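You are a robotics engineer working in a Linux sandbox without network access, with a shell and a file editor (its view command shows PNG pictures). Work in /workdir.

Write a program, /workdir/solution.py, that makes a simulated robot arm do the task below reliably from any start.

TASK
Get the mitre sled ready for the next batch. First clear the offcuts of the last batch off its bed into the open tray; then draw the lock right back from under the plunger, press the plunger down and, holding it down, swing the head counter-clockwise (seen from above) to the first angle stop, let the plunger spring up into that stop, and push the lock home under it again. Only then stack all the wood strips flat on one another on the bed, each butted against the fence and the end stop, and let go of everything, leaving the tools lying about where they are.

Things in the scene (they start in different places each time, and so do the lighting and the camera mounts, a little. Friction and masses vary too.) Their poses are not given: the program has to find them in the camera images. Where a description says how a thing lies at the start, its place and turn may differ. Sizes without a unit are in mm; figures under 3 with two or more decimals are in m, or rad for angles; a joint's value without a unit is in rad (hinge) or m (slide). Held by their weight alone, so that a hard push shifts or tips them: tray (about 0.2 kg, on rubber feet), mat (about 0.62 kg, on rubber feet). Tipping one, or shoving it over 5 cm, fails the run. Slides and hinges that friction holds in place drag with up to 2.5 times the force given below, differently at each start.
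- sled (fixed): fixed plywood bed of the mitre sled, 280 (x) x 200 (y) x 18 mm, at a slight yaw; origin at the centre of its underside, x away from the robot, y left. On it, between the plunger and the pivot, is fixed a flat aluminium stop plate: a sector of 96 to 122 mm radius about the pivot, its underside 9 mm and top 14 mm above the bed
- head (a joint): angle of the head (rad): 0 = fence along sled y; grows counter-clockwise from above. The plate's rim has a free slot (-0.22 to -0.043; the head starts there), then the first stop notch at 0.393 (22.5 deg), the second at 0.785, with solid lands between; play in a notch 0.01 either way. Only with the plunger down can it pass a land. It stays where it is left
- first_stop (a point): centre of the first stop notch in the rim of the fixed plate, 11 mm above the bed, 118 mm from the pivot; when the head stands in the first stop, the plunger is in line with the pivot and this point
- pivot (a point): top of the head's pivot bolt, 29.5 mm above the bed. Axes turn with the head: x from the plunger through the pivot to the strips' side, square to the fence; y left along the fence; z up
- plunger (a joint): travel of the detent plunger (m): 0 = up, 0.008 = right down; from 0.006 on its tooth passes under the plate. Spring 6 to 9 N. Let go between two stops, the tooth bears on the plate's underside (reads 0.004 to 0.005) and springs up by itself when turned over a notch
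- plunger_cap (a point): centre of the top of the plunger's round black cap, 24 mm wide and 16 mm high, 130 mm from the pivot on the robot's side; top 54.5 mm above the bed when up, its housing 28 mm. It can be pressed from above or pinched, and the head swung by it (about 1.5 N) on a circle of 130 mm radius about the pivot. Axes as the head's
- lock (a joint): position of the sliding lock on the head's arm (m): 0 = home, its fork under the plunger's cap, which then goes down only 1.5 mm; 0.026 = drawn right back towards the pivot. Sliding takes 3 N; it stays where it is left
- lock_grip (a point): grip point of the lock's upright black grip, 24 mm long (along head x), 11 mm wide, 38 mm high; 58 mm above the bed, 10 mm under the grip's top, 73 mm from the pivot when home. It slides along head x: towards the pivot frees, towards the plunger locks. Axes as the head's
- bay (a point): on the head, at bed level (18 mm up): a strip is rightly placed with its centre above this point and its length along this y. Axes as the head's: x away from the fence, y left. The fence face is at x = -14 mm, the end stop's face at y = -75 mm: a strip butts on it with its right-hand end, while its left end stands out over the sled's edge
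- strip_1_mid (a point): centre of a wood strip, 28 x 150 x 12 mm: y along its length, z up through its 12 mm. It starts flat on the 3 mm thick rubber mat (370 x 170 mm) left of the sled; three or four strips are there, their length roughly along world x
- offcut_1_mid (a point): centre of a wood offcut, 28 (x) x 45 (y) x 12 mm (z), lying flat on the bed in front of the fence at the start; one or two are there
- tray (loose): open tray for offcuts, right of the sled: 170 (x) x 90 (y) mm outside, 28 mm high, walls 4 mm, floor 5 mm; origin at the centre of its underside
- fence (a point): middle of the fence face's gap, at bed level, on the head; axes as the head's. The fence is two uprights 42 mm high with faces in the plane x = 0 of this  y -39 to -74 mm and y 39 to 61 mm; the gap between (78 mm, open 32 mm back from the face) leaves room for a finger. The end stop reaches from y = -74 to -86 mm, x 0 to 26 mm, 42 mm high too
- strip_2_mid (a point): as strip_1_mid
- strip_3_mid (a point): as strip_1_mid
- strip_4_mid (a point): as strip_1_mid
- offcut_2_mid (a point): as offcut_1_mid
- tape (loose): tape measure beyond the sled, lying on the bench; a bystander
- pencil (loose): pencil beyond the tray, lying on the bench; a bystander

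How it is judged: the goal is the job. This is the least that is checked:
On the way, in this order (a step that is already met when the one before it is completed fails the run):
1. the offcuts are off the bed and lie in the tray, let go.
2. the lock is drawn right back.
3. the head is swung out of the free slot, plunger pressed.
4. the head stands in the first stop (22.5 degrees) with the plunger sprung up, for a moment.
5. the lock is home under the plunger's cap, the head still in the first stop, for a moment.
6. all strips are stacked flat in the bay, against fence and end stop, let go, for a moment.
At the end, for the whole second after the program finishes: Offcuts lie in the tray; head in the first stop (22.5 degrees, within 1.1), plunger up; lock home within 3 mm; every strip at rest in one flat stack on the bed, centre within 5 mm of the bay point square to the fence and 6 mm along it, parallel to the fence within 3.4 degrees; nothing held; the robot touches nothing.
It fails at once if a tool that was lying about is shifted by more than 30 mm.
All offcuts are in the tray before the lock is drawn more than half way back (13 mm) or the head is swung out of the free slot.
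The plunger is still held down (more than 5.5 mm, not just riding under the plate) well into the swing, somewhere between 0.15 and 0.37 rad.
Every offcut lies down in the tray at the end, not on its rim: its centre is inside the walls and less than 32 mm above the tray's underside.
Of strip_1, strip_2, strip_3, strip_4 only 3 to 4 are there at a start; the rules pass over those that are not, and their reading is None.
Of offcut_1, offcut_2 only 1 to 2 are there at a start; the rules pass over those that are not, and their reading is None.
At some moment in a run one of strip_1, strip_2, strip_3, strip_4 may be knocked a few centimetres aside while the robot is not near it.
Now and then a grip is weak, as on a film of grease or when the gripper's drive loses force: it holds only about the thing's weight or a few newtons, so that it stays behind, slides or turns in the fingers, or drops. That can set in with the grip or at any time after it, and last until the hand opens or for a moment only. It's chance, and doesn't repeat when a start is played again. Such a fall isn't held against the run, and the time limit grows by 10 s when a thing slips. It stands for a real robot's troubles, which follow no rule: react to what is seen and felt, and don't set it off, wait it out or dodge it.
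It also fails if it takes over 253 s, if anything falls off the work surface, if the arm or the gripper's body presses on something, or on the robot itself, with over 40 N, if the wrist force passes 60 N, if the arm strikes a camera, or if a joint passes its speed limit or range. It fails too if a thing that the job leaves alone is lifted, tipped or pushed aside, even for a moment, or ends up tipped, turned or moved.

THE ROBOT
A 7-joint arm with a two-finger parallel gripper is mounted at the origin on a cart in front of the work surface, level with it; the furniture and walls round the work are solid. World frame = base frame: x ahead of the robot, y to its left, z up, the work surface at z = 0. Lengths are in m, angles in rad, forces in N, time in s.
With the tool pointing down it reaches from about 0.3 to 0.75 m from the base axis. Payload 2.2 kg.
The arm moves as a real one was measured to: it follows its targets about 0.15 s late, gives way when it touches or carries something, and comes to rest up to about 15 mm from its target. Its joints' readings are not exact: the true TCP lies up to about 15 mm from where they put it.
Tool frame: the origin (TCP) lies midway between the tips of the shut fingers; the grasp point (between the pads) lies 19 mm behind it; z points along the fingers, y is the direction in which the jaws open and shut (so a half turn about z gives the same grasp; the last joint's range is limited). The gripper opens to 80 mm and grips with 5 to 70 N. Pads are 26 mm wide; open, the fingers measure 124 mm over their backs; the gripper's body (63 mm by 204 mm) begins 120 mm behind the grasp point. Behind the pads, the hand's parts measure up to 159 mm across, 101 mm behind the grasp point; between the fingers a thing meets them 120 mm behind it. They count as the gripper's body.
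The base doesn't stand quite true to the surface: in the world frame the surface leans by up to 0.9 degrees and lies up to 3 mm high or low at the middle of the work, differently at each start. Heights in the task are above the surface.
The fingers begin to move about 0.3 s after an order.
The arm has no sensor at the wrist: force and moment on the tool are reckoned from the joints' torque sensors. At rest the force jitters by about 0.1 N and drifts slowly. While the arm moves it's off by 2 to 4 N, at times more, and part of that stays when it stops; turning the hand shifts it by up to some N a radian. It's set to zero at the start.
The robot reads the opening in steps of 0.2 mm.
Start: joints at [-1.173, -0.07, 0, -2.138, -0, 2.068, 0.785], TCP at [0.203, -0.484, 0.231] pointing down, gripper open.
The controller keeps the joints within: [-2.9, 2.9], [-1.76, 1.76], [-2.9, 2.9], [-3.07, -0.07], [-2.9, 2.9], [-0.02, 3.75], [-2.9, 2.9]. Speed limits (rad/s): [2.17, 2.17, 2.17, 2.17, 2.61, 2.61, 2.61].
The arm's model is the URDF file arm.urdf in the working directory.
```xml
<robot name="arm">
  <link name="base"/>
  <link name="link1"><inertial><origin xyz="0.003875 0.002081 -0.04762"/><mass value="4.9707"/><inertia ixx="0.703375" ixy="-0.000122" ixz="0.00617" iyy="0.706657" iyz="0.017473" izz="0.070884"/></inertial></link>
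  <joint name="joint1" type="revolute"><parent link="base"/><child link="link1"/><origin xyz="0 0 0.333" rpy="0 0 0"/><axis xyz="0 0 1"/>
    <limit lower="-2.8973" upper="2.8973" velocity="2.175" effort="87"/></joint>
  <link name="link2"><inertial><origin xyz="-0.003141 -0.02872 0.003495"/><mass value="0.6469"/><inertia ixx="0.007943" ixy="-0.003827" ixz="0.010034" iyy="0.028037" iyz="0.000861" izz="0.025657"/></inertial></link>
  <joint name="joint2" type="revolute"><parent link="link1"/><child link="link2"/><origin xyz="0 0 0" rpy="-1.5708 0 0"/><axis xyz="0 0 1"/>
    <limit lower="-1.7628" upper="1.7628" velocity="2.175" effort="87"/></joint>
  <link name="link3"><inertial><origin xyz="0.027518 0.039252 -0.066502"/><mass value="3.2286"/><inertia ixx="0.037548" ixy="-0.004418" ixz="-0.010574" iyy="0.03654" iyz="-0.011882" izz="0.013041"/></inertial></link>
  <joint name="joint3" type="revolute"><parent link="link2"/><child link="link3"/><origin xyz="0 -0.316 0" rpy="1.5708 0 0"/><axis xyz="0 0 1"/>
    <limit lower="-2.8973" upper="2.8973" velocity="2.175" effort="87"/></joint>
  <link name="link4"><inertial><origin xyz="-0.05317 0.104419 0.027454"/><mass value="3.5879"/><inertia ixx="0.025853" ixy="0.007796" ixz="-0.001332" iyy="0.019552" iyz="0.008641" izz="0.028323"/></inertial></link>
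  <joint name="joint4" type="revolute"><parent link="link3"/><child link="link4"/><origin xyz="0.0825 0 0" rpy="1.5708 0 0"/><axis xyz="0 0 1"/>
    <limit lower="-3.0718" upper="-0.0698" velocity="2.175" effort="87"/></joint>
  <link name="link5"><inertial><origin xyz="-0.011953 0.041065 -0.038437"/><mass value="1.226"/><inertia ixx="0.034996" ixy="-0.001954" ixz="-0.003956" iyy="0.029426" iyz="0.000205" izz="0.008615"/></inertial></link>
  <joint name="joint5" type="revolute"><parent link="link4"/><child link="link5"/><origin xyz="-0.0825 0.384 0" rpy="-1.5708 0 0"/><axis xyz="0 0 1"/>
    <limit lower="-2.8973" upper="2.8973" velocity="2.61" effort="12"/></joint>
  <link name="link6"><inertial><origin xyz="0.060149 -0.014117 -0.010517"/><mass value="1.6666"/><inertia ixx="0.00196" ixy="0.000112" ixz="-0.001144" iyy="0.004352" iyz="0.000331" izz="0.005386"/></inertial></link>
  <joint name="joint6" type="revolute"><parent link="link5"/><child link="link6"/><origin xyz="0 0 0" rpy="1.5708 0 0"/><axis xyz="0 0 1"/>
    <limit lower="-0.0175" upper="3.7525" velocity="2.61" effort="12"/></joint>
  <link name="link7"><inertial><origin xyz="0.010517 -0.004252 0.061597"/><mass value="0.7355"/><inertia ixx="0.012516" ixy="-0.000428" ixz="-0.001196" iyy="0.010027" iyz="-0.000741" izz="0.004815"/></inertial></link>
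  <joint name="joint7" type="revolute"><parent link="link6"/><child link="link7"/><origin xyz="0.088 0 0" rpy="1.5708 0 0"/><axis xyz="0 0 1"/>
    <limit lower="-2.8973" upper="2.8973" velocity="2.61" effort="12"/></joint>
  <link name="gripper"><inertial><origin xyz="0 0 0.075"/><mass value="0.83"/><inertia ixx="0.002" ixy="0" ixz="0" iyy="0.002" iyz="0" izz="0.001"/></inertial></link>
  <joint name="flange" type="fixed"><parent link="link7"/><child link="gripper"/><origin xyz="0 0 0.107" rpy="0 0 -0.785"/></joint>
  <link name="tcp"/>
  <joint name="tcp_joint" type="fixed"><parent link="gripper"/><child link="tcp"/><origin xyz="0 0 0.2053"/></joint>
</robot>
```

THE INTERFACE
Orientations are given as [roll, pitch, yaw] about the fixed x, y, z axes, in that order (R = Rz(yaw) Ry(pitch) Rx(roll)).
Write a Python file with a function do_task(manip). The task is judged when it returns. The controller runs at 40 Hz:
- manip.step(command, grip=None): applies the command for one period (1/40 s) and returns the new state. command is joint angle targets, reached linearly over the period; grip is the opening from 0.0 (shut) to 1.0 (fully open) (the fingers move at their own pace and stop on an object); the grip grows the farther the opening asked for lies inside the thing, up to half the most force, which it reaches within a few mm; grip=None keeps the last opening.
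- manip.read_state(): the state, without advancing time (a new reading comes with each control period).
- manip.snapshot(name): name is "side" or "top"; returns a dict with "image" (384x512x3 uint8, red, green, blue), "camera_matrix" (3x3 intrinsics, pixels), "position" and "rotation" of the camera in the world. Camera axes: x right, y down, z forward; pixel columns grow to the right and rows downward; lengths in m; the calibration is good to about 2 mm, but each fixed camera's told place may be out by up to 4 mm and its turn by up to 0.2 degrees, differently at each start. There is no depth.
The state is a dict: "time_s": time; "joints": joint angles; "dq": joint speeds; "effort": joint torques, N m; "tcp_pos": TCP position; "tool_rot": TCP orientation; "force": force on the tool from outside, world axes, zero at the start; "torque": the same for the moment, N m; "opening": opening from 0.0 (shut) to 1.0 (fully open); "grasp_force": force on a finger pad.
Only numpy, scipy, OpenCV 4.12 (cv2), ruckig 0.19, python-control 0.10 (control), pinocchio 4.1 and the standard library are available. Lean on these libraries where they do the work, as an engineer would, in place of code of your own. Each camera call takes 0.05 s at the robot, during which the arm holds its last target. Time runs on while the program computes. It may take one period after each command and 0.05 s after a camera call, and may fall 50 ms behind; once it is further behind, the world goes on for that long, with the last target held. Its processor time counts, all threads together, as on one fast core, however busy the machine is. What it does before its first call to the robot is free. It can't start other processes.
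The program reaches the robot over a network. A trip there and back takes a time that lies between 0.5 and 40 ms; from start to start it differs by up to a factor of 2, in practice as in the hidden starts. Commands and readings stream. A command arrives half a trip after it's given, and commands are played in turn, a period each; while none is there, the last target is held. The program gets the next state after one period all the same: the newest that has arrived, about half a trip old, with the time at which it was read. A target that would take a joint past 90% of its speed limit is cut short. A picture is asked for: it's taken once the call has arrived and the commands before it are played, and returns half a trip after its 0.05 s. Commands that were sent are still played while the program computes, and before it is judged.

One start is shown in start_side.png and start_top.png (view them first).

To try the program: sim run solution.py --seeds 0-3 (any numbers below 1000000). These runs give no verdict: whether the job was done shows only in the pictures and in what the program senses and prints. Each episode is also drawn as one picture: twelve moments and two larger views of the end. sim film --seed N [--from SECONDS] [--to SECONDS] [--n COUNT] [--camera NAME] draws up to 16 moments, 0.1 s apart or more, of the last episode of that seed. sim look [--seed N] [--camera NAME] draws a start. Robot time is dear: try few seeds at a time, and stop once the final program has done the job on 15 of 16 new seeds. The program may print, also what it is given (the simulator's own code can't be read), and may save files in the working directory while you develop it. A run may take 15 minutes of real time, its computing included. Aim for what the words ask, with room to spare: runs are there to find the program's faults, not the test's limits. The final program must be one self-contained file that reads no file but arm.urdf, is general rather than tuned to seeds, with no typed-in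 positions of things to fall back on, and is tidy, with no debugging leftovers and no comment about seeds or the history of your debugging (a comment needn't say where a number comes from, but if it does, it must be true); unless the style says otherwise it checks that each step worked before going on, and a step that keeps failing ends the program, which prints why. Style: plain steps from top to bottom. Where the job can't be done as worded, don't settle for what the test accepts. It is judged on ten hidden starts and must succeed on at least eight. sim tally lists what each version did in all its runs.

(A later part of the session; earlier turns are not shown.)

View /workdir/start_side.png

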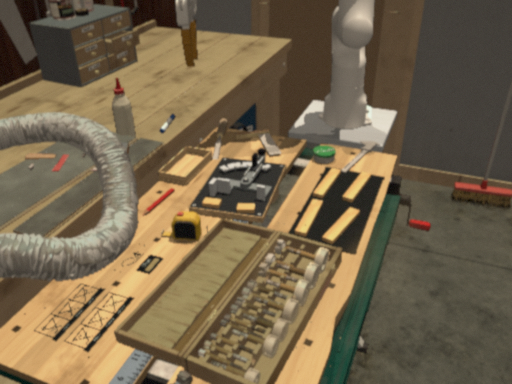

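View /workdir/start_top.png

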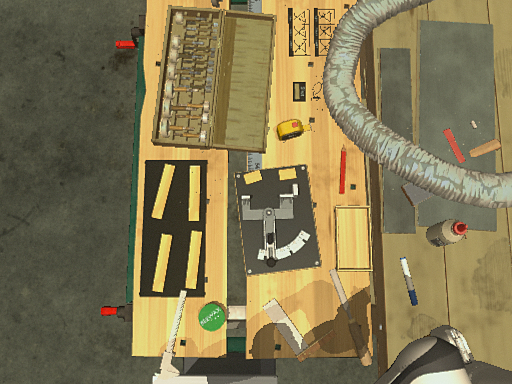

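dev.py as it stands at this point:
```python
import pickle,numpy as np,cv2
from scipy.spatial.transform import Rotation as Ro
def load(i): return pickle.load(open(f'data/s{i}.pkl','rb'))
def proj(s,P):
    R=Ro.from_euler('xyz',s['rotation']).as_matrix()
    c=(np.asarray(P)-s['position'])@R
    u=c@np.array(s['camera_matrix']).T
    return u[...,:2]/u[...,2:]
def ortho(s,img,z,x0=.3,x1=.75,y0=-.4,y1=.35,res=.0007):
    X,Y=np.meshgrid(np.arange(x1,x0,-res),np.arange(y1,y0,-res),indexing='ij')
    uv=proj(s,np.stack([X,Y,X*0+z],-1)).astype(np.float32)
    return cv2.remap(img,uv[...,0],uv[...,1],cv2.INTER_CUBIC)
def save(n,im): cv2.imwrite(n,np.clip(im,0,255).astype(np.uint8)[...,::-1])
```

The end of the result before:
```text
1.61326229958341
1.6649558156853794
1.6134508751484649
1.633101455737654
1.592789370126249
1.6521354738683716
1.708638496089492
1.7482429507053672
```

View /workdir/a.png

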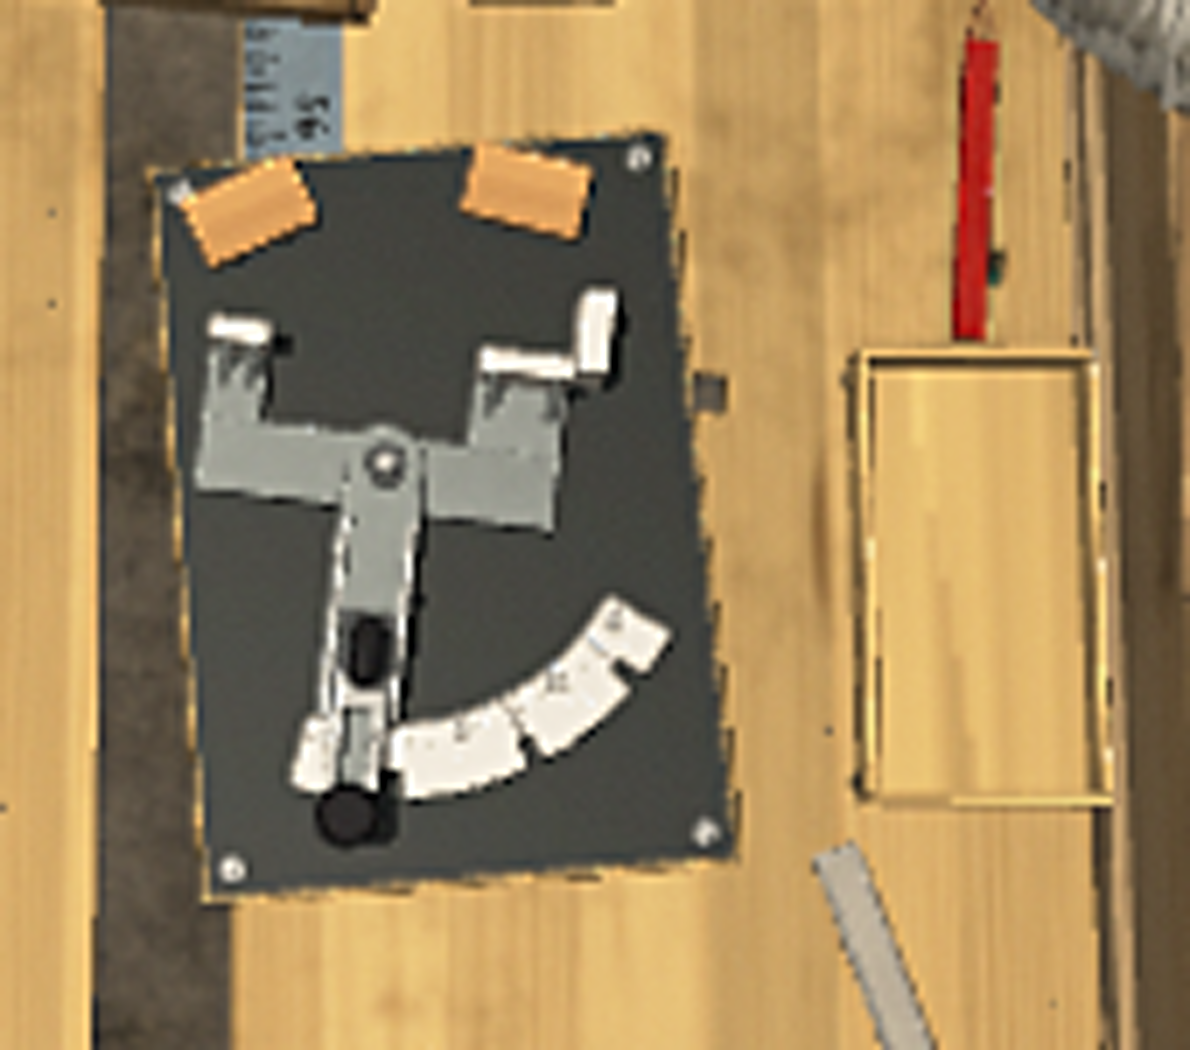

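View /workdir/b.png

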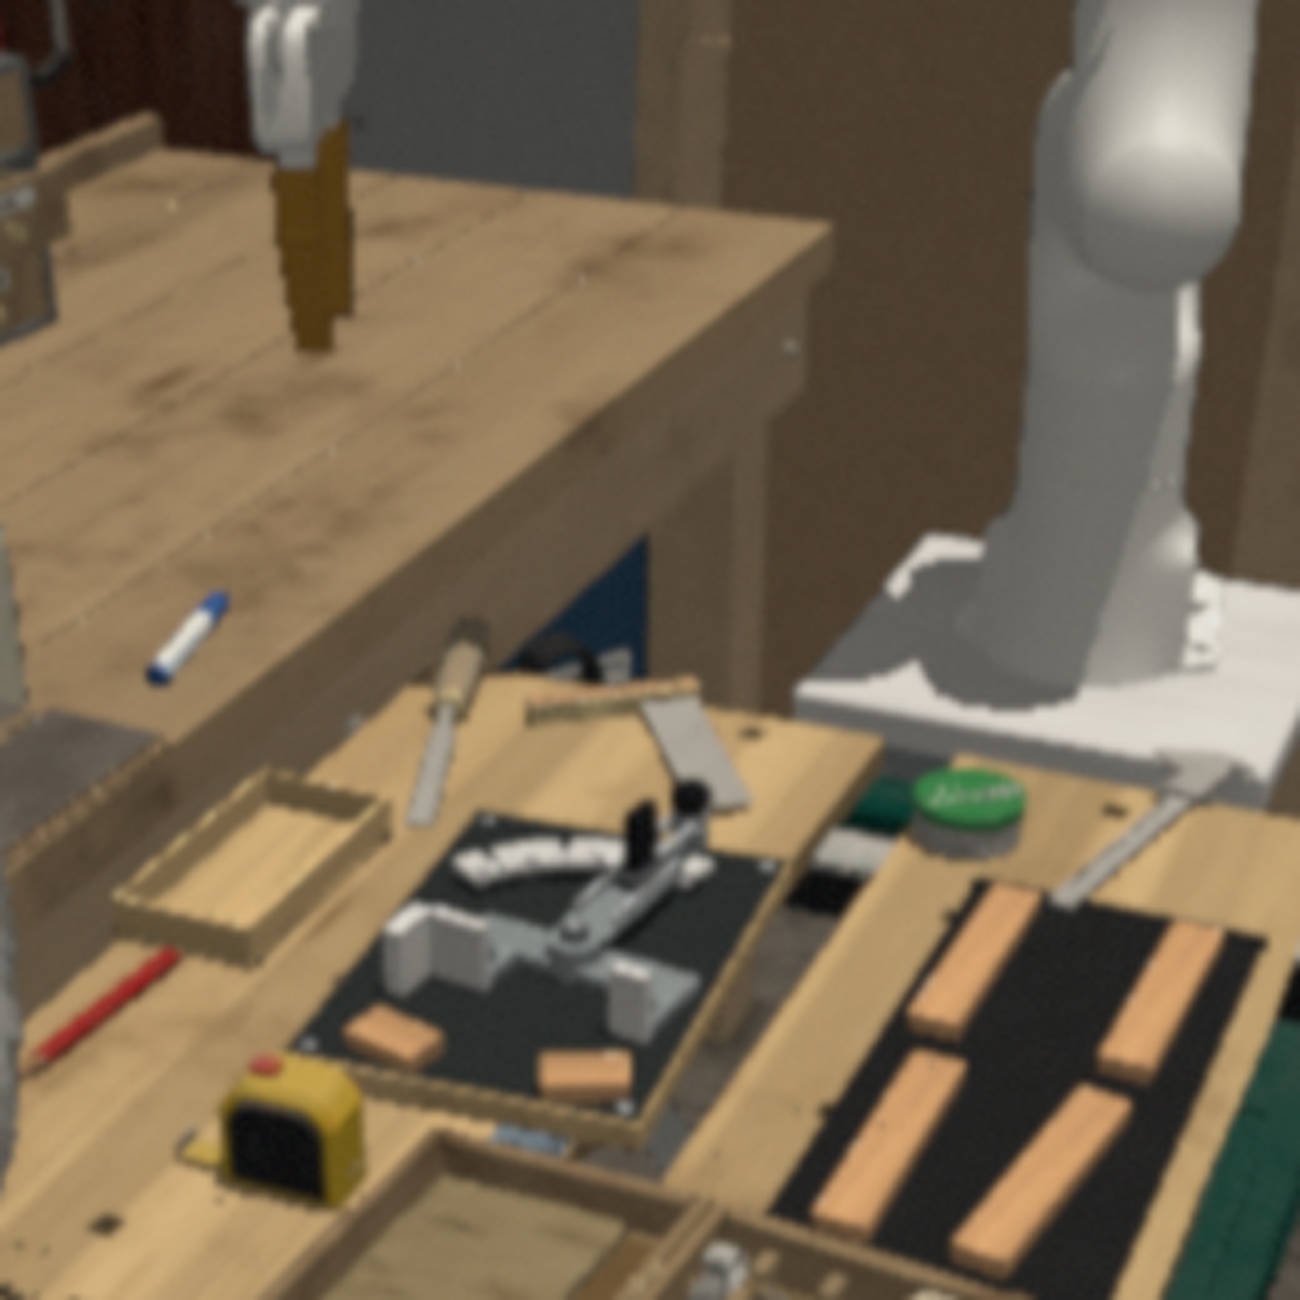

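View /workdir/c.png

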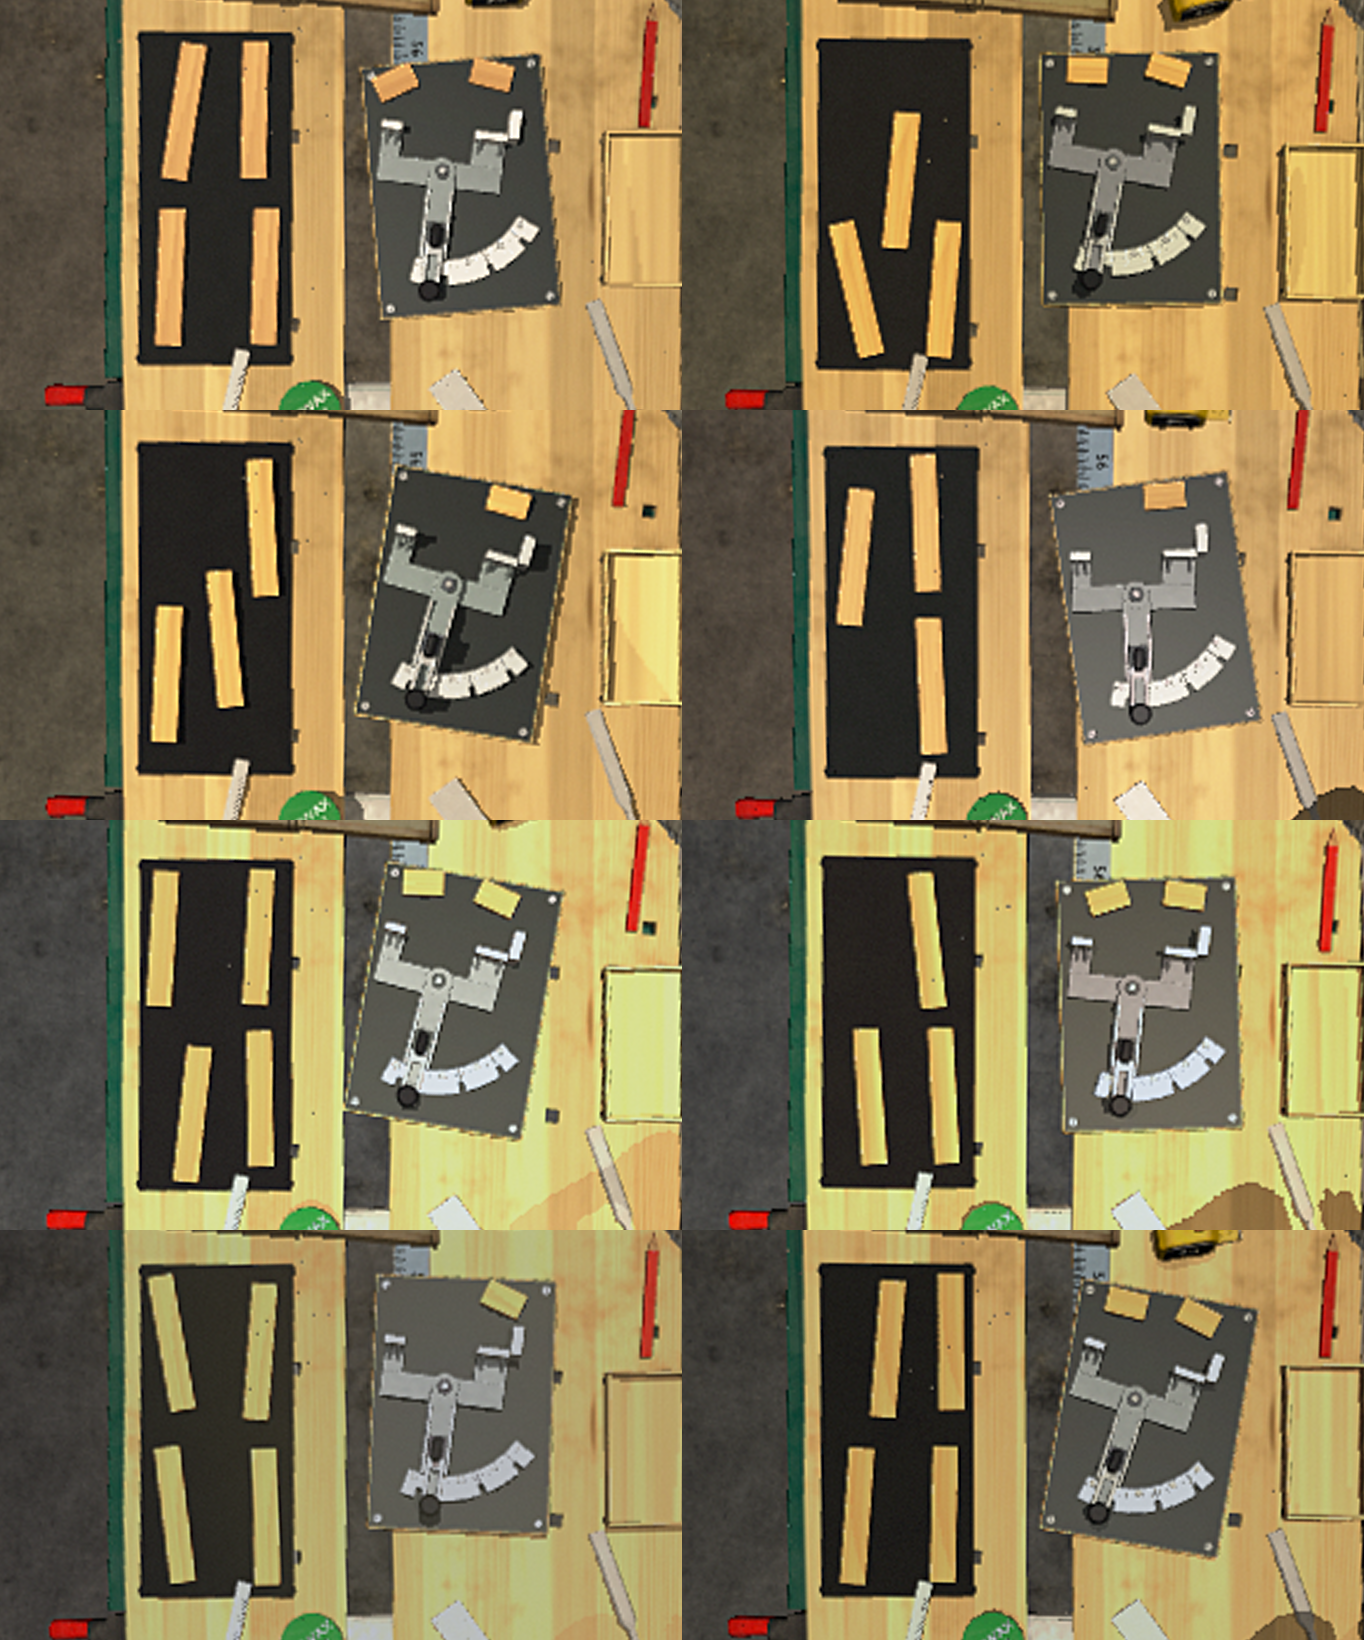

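```bash
cd /workdir; cat > ex1.py <<'E'
import pickle,numpy as np,pinocchio as pin
from scipy.spatial.transform import Rotation as Ro
M=pin.buildModelFromUrdf('arm.urdf');D=M.createData();F=M.getFrameId('tcp')
def fk(q):
    pin.framesForwardKinematics(M,D,q);return D.oMf[F].translation.copy(),D.oMf[F].rotation.copy()
def ik(p,R,q):
    q=q.copy()
    for i in range(4):
        a,B=fk(q);J=pin.computeFrameJacobian(M,D,q,F,pin.LOCAL_WORLD_ALIGNED)
        e=np.r_[p-a,pin.log3(R@B.T)];Ji=np.linalg.pinv(J);n=np.zeros(7);n[2]=-q[2]*.3
        q+=Ji@e+n-Ji@J@n
    return q
def down(y,t=0):return (Ro.from_euler('z',y)*Ro.from_euler('y',-t)*Ro.from_euler('x',np.pi)).as_matrix()
def do_task(m):
    s=m.read_state();q=s['joints'].copy();log=[];shots=[]
    def go(p,R,T,hold=1.):
        nonlocal q
        p=np.array(p);p0,R0=fk(q);w=pin.log3(R@R0.T);n=int(T*40)
        for i in range(1,n+int(hold*40)+1):
            u=min(1,i/n);u=u**3*(10-15*u+6*u*u)
            q=ik(p0+(p-p0)*u,pin.exp3(w*u)@R0,q);s=m.step(q);log.append((q.copy(),s))
        print(p,np.round((s['tcp_pos']-p)*1e3,1),np.round((s['joints']-q)*1e3,1),np.round(s['force'],1))
    def shot():shots.append((m.read_state(),m.snapshot('top'),m.snapshot('side')))
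    def grip(g):
        for i in range(50):log.append((q.copy(),m.step(q,g)))
    shot()
    go([.42,-.1,.2],down(0),2.5)
    go([.5,-.1,.13],down(0),1.2);shot();grip(0);shot()
    go([.5,-.1,.13],down(1.57),1.5);shot();grip(1);shot()
    go([.5,.15,.06],down(0),2);shot()
    go([.5,.15,.06],down(0,.5),1.5);shot();grip(0);shot()
    go([.5,.15,.06],down(0),1.5);shot()
    for d in np.eye(3):
        go(np.array([.5,.15,.06])+d*.03,down(0),2,.3);go([.5,.15,.06],down(0),2,.3)
    go([.5,0,.65],down(0,1.4),3);shot();grip(1);shot()
    go([.5,0,.65],down(0,1.4)@Ro.from_euler('z',1.57).as_matrix(),2);shot()
    pickle.dump((log,shots),open('data/ex1.pkl','wb'))
E
sim run ex1.py --seeds 0; ls pics
python3 -c "
from dev import *
d=load(0)
log,sh=pickle.load(open('data/ex1.pkl','rb'))
rows=[]
for s,t,c in sh[1:]:
    o=[]
    for k in (t,c):
        u=proj(k,s['tcp_pos']);im=cv2.getRectSubPix(k['image'],(110,110),tuple(np.round(u)+.5))
        im=cv2.resize(im,None,fx=3.6,fy=3.6,interpolation=cv2.INTER_CUBIC);cv2.circle(im,(196,196),2,(255,0,0),-1);o.append(im)
    rows.append(np.hstack(o))
save('a.png',np.vstack([np.hstack(rows[i:i+2]) for i in range(0,10,2)]))
import matplotlib.pyplot as plt
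t=np.array([s['time_s'] for q,s in log]);f,a=plt.subplots(10,1,figsize=(18,18))
for j in range(7):a[j].plot(t,[(s['joints'][j]-log[max(0,i-6)][0][j])*1e3 for i,(q,s) in enumerate(log)]);a[j].grid()
a[7].plot(t,[s['force'] for q,s in log]);a[8].plot(t,[s['opening'] for q,s in log]);a[9].plot(t,[s['tcp_pos'] for q,s in log]);plt.tight_layout();plt.savefig('b.png')
"
```

View /workdir/a.png

View /workdir/b.png

```text
seed 0: ran (44.75 s)
  peaks (forces smoothed over 0.04 s; joint_speed as a share of its limit): {'wrist_N': 1.04, 'joint_speed': 0.9}
  printed:
    [ 0.42 -0.1   0.2 ] [-6.5  0.9 -0.4] [-17.6 -10.8  19.1  -8.9   0.  -12.4  18. ] [-5.1 -2.5 -1.5]
    [ 0.5  -0.1   0.13] [-5.   0.6 -0.8] [-18.9  -4.9  17.9  -5.9   0.   -9.5 -12.5] [-7.6 -1.9 -1.3]
    [ 0.5  -0.1   0.13] [-4.8  1.4 -0.8] [-16.3  -4.9  17.1  -5.8   0.   -9.5  18.1] [ -6.5 -10.3  -0.4]
    [0.5  0.15 0.06] [-6.8 -2.5  1.1] [-18.5 -11.5  16.4  -9.1   0.  -16.6 -13.2] [-8.2 -1.6 -0.4]
    [0.5  0.15 0.06] [-2.5 -3.4 -3. ] [ 23.5  -1.4 -17.6  -8.7  30.  -17.4 -28.3] [-6.4 -1.5 -3.2]
    [0.5  0.15 0.06] [ 1.2 -2.7 -0.5] [-14.2  -8.4  13.4 -19.7 -28.1  29.8  30.8] [-6.1 -0.7  0.1]
    [0.53 0.15 0.06] [ 0.1 -1.4  0.3] [  1.5 -12.    1.7 -22.9 -26.9  29.9  32.4] [-6.6 -2.2 -0.6]
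    [0.5  0.15 0.06] [ 3.4 -4.  -5. ] [ -5.4  21.9   1.7  18.5 -25.1  -7.6  16.7] [-5.1 -1.7 -1.6]
    [0.5  0.18 0.06] [-0.9 -5.4 -1.9] [ -6.3  -0.7   1.7  -6.8 -20.1   3.   -5.3] [-6.3 -1.9 -0.9]
    [0.5  0.15 0.06] [ 2.2  0.  -5. ] [  7.5  21.9  -3.8  18.5 -19.9  -7.6  29.5] [-6.5  0.5 -1.2]
    [0.5  0.15 0.09] [ 5.8  1.  -5.7] [  7.6  18.8  -3.8   4.5 -19.9  25.7  29.1] [-5.5 -1.5 -1.4]
    [0.5  0.15 0.06] [-4.8 -2.2  1.7] [  7.6  -5.1  -3.8   3.6 -19.9 -27.7  29.1] [-5.2 -2.4  1.4]
    [0.5  0.   0.65] [-1.   2.9 -8.9] [ 21.7  -6.8 -18.7  -3.2 -34.1 -30.5  26. ] [-1.5 -2.2 -5.5]
    [0.5  0.   0.65] [-1.  -1.4 -8.3] [-16.2  -6.8  16.2  -2.5  32.3 -30.4 -25.9] [0.3 1.  2.6]
seed 0 drawn, picture: /workdir/pics/film_9_0.png
1 run
film_9_0.png
```

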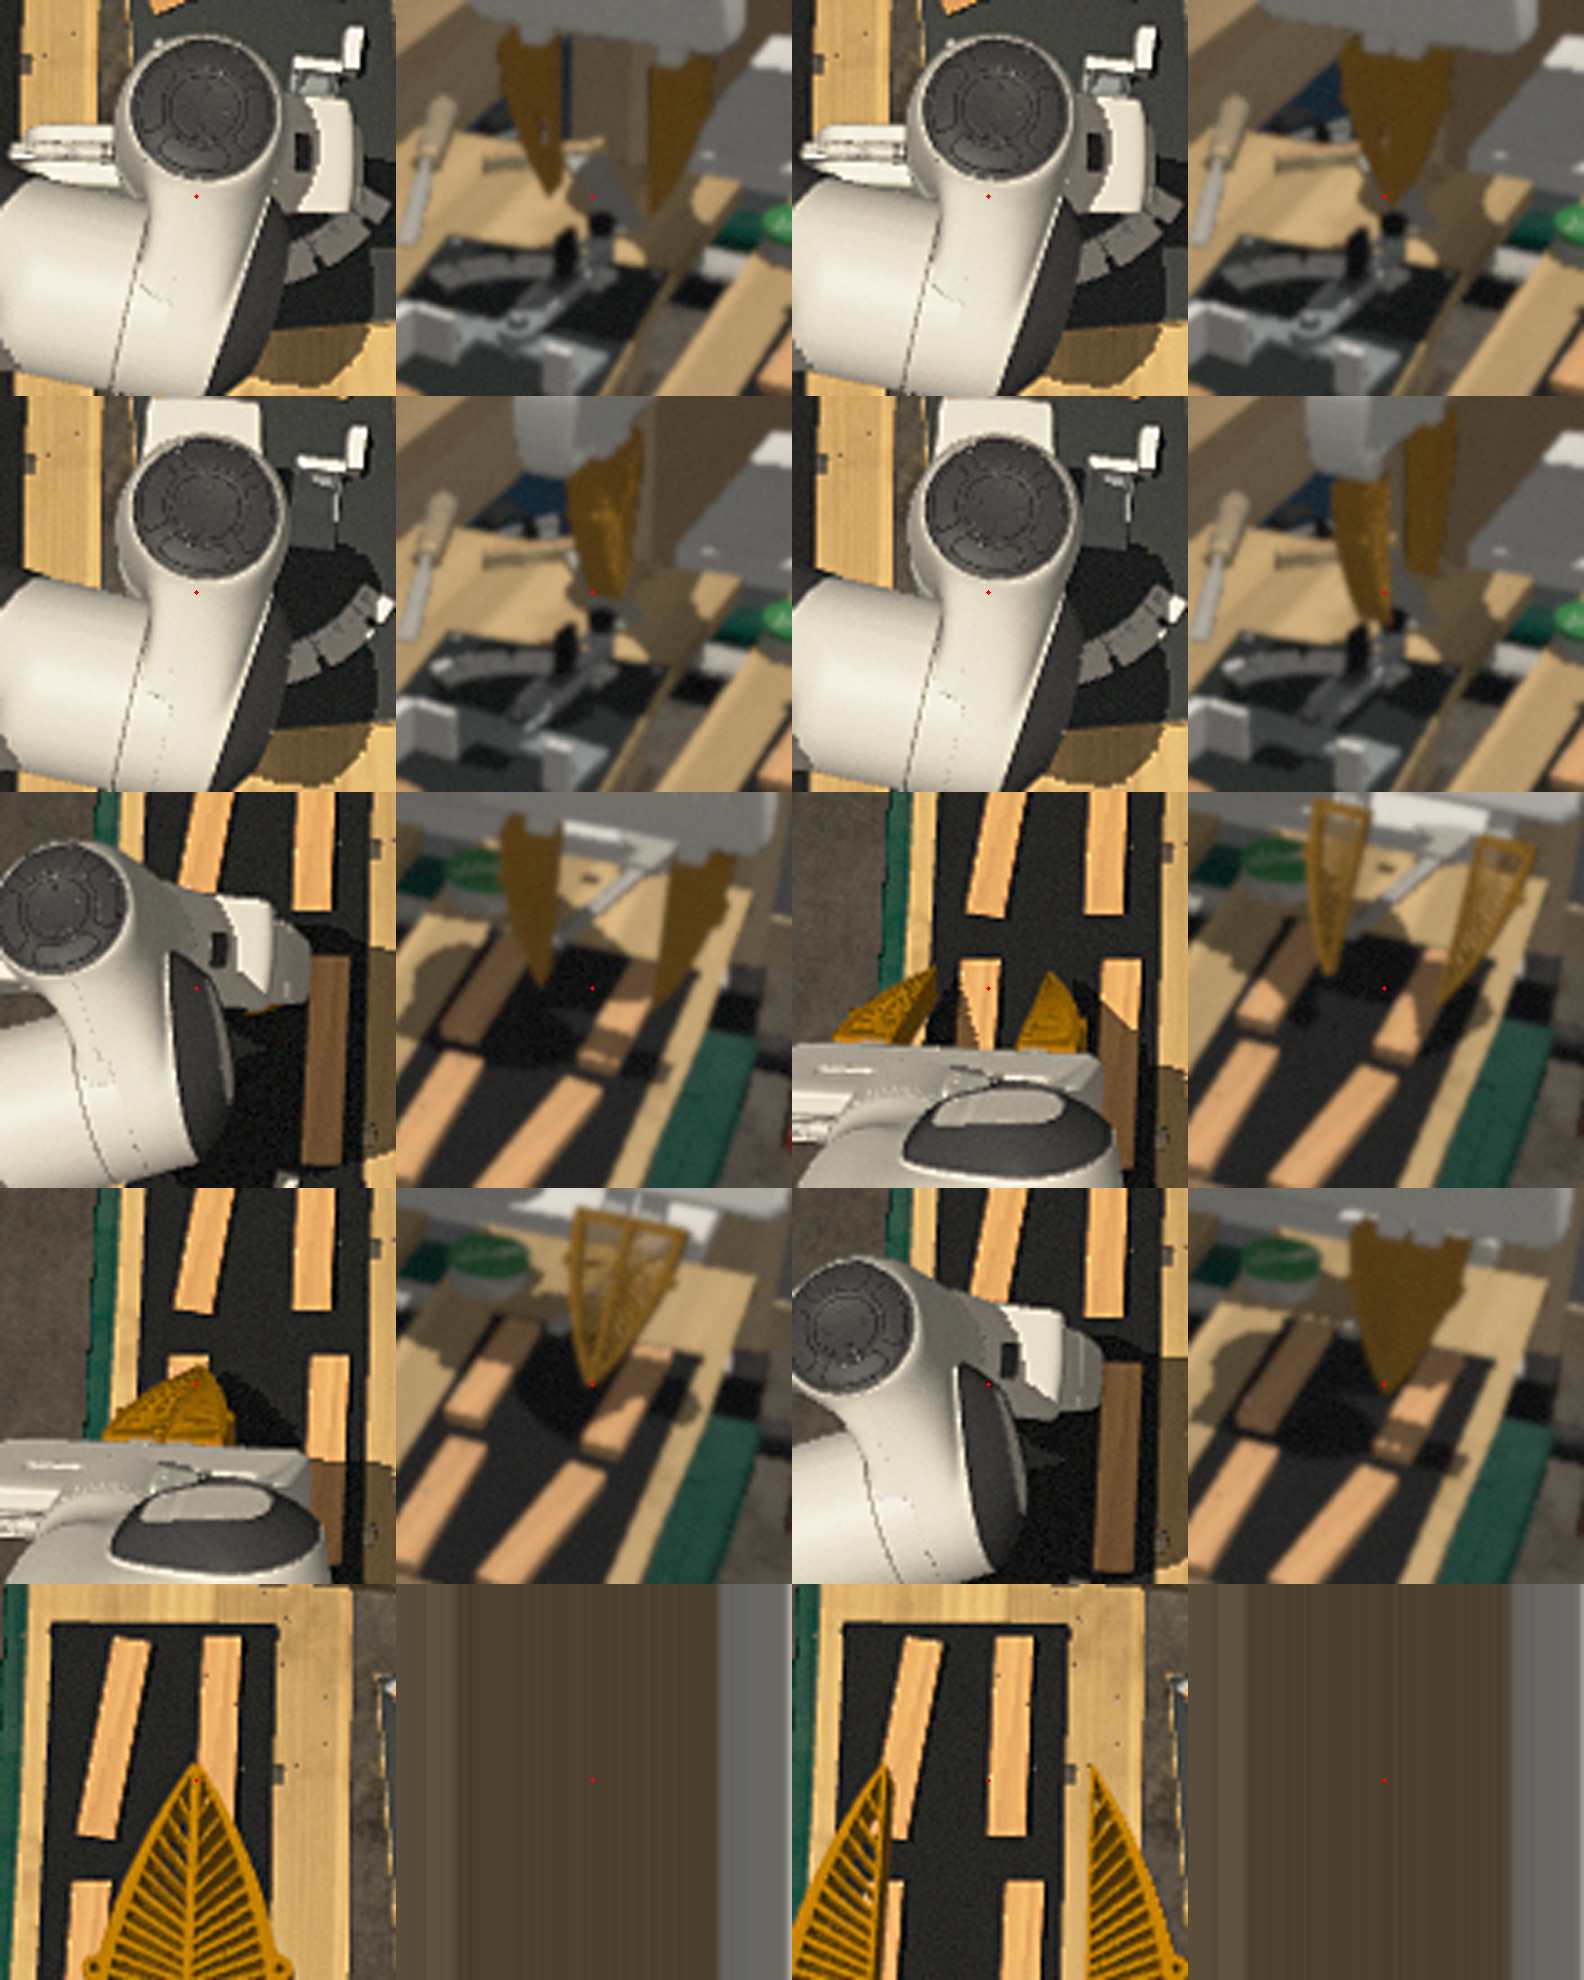

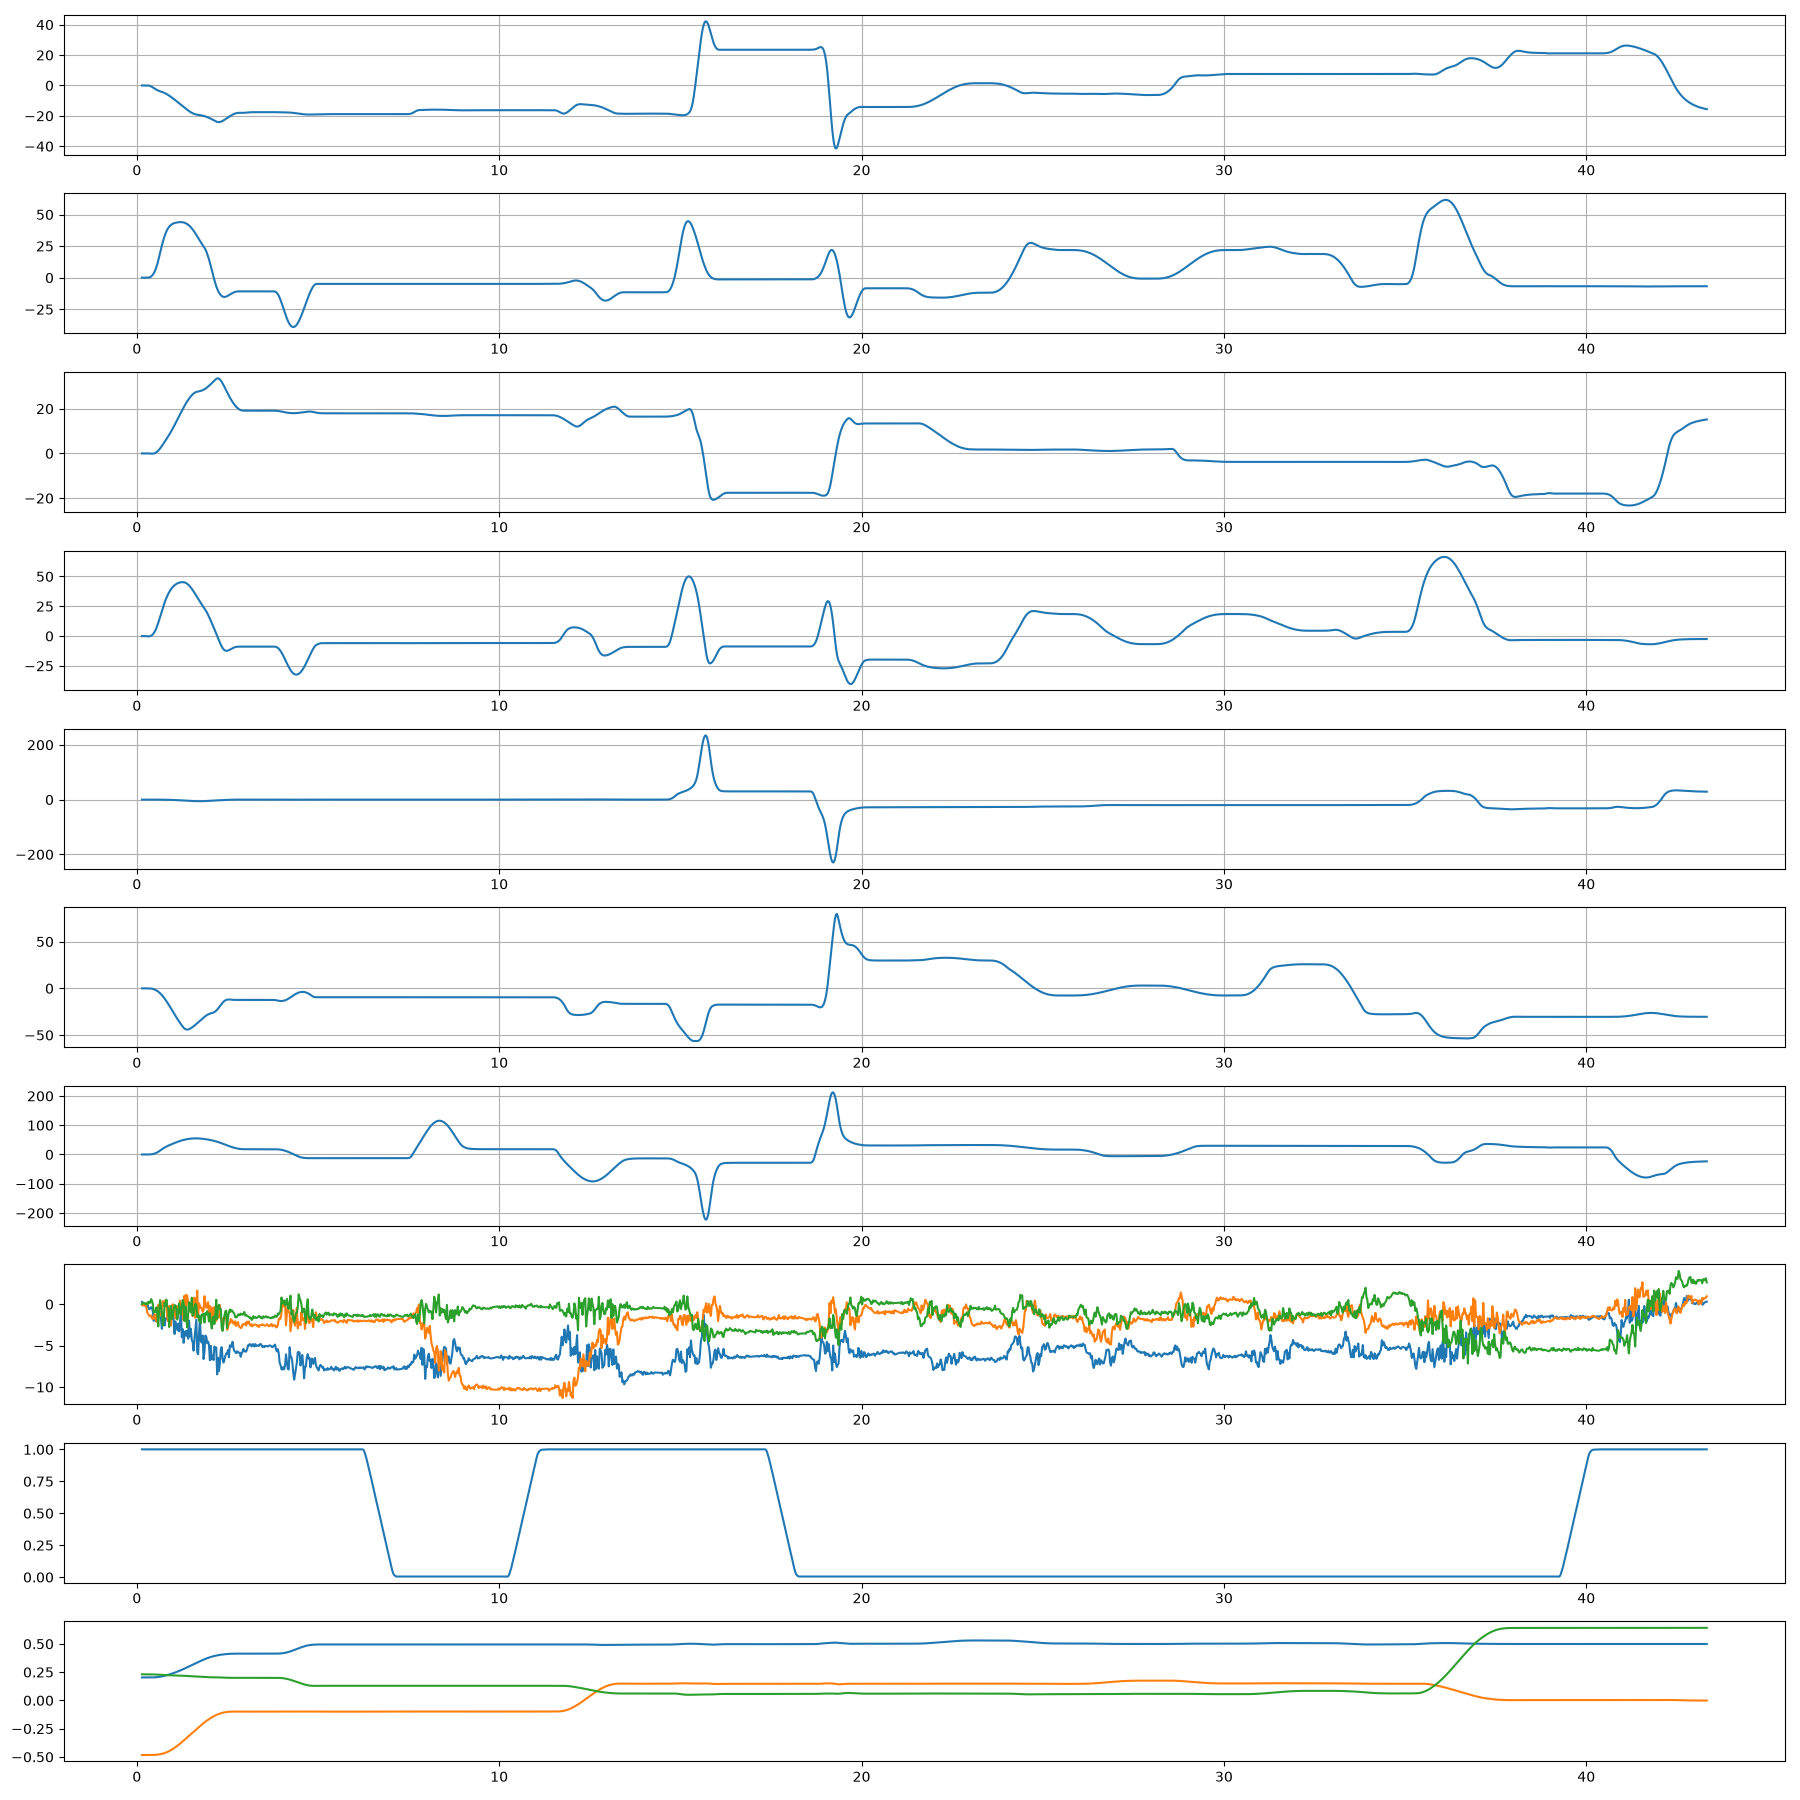

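```bash
cd /workdir; cat > ident.py <<'E'
from dev import *
from ex1 import *
from scipy.signal import savgol_filter as sg
import matplotlib.pyplot as plt
log,sh=pickle.load(open('data/ex1.pkl','rb'))
np.set_printoptions(precision=3,suppress=True,linewidth=150)
Q=np.array([s['joints'] for q,s in log]);C=np.array([q for q,s in log]);V=np.array([s['dq'] for q,s in log]);t=np.array([s['time_s'] for q,s in log])
print(np.round(t[:12],3))
A=sg(V,5,2,deriv=1,delta=.025,axis=0)
ok=(np.abs(np.gradient(C,axis=0)).max(1)<.045)&~((t>15.2)&(t<16.2))&~((t>18.8)&(t<19.8))
best=None
for fr in ('link7','gripper','tcp'):
 for dl in (0,.5,1,1.5,2,3):
  Cd=np.array([np.interp(np.arange(len(C))-dl,np.arange(len(C)),C[:,j]) for j in range(7)]).T
  X=[];Y=[];W=[]
  for i in range(len(Q)):
    J=pin.computeFrameJacobian(M,D,Q[i],M.getFrameId(fr),pin.LOCAL_WORLD_ALIGNED);e=Cd[i]-Q[i];v=V[i]
    a=J[:3].T@J[:3];b=J[3:].T@J[3:]
    X.append(np.c_[a@e,b@e,-a@v,-b@v,np.diag(e),-np.diag(v),-np.diag(np.sign(v)),np.eye(7),-np.diag(A[i])])
    Y.append(pin.rnea(M,D,Q[i],v,A[i]).copy()-pin.computeGeneralizedGravity(M,D,Q[i]));W.append((abs(v)>.015)&ok[i])
  X=np.array(X);Y=np.array(Y);W=np.array(W)
  # scale fixed by Kx=400
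  x=np.linalg.lstsq(np.c_[X[W][:,1:],-Y[W]],-400*X[W][:,0],rcond=None)[0];ms=x[-1];x=np.r_[400,x[:-1]]
  r=np.std(X[W]@x-ms*Y[W]);print(fr,dl,r,ms)
  if best is None or r<best[0]:best=(r,x,X,Y*ms)
r,x,X,Y=best
print(x[:4]);print(x[4:].reshape(-1,7))
y=x.copy();y[18:32]=0
f,a=plt.subplots(7,2,figsize=(18,16),width_ratios=[3,1]);T=X@y-Y
for j in range(7):a[j,0].plot(t[ok],T[ok,j]);a[j,0].plot(t,np.clip(V[:,j]*10,-1,1));a[j,1].plot(V[ok,j],T[ok,j],'.');a[j,1].set_xlim(-.3,.3)
plt.tight_layout();plt.savefig('b.png')
E
python3 ident.py
```

View /workdir/b.png

```text
[0.142 0.167 0.192 0.217 0.242 0.267 0.292 0.317 0.342 0.367 0.392 0.417]
link7 0 0.15354744032636045 1.1403927932293023
link7 0.5 0.1465108356270932 1.0480328941831585
link7 1 0.14056583906436015 0.9551254955096036
link7 1.5 0.13618200300545824 0.8813977091063129
link7 2 0.1330989331941484 0.8058546255320715
link7 3 0.13082959948003084 0.6891663602637575
gripper 0 0.10337621414377927 0.8506288824132865
gripper 0.5 0.08790993724872344 0.7524532761186004
gripper 1 0.07308377463807679 0.6540056651959552
gripper 1.5 0.061686126460792697 0.5767684834744958
gripper 2 0.05305576093821029 0.498435623665171
gripper 3 0.050137867162406355 0.38174221215380855
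tcp 0 0.36339180095203977 0.30325911244636716
tcp 0.5 0.34795465967595474 0.1766346910655338
tcp 1 0.3342672371593888 0.04838679935266834
tcp 1.5 0.323932919898347 -0.05479342932478491
tcp 2 0.3151766008670244 -0.15654995594724672
tcp 3 0.30389937115238613 -0.30046991581966204
[400.      8.707  19.561   1.145]
[[19.24  16.072 22.209 19.075 17.867  9.105  4.521]
 [ 2.522  3.371  2.773  4.053  1.729  0.99   0.547]
 [ 0.494  0.833  0.368  0.45   0.49   0.339  0.177]
 [ 0.049  0.562  0.055 -0.377 -0.049 -0.089  0.018]
 [ 0.157  0.312  0.138  0.114  0.046 -0.054  0.024]]
```

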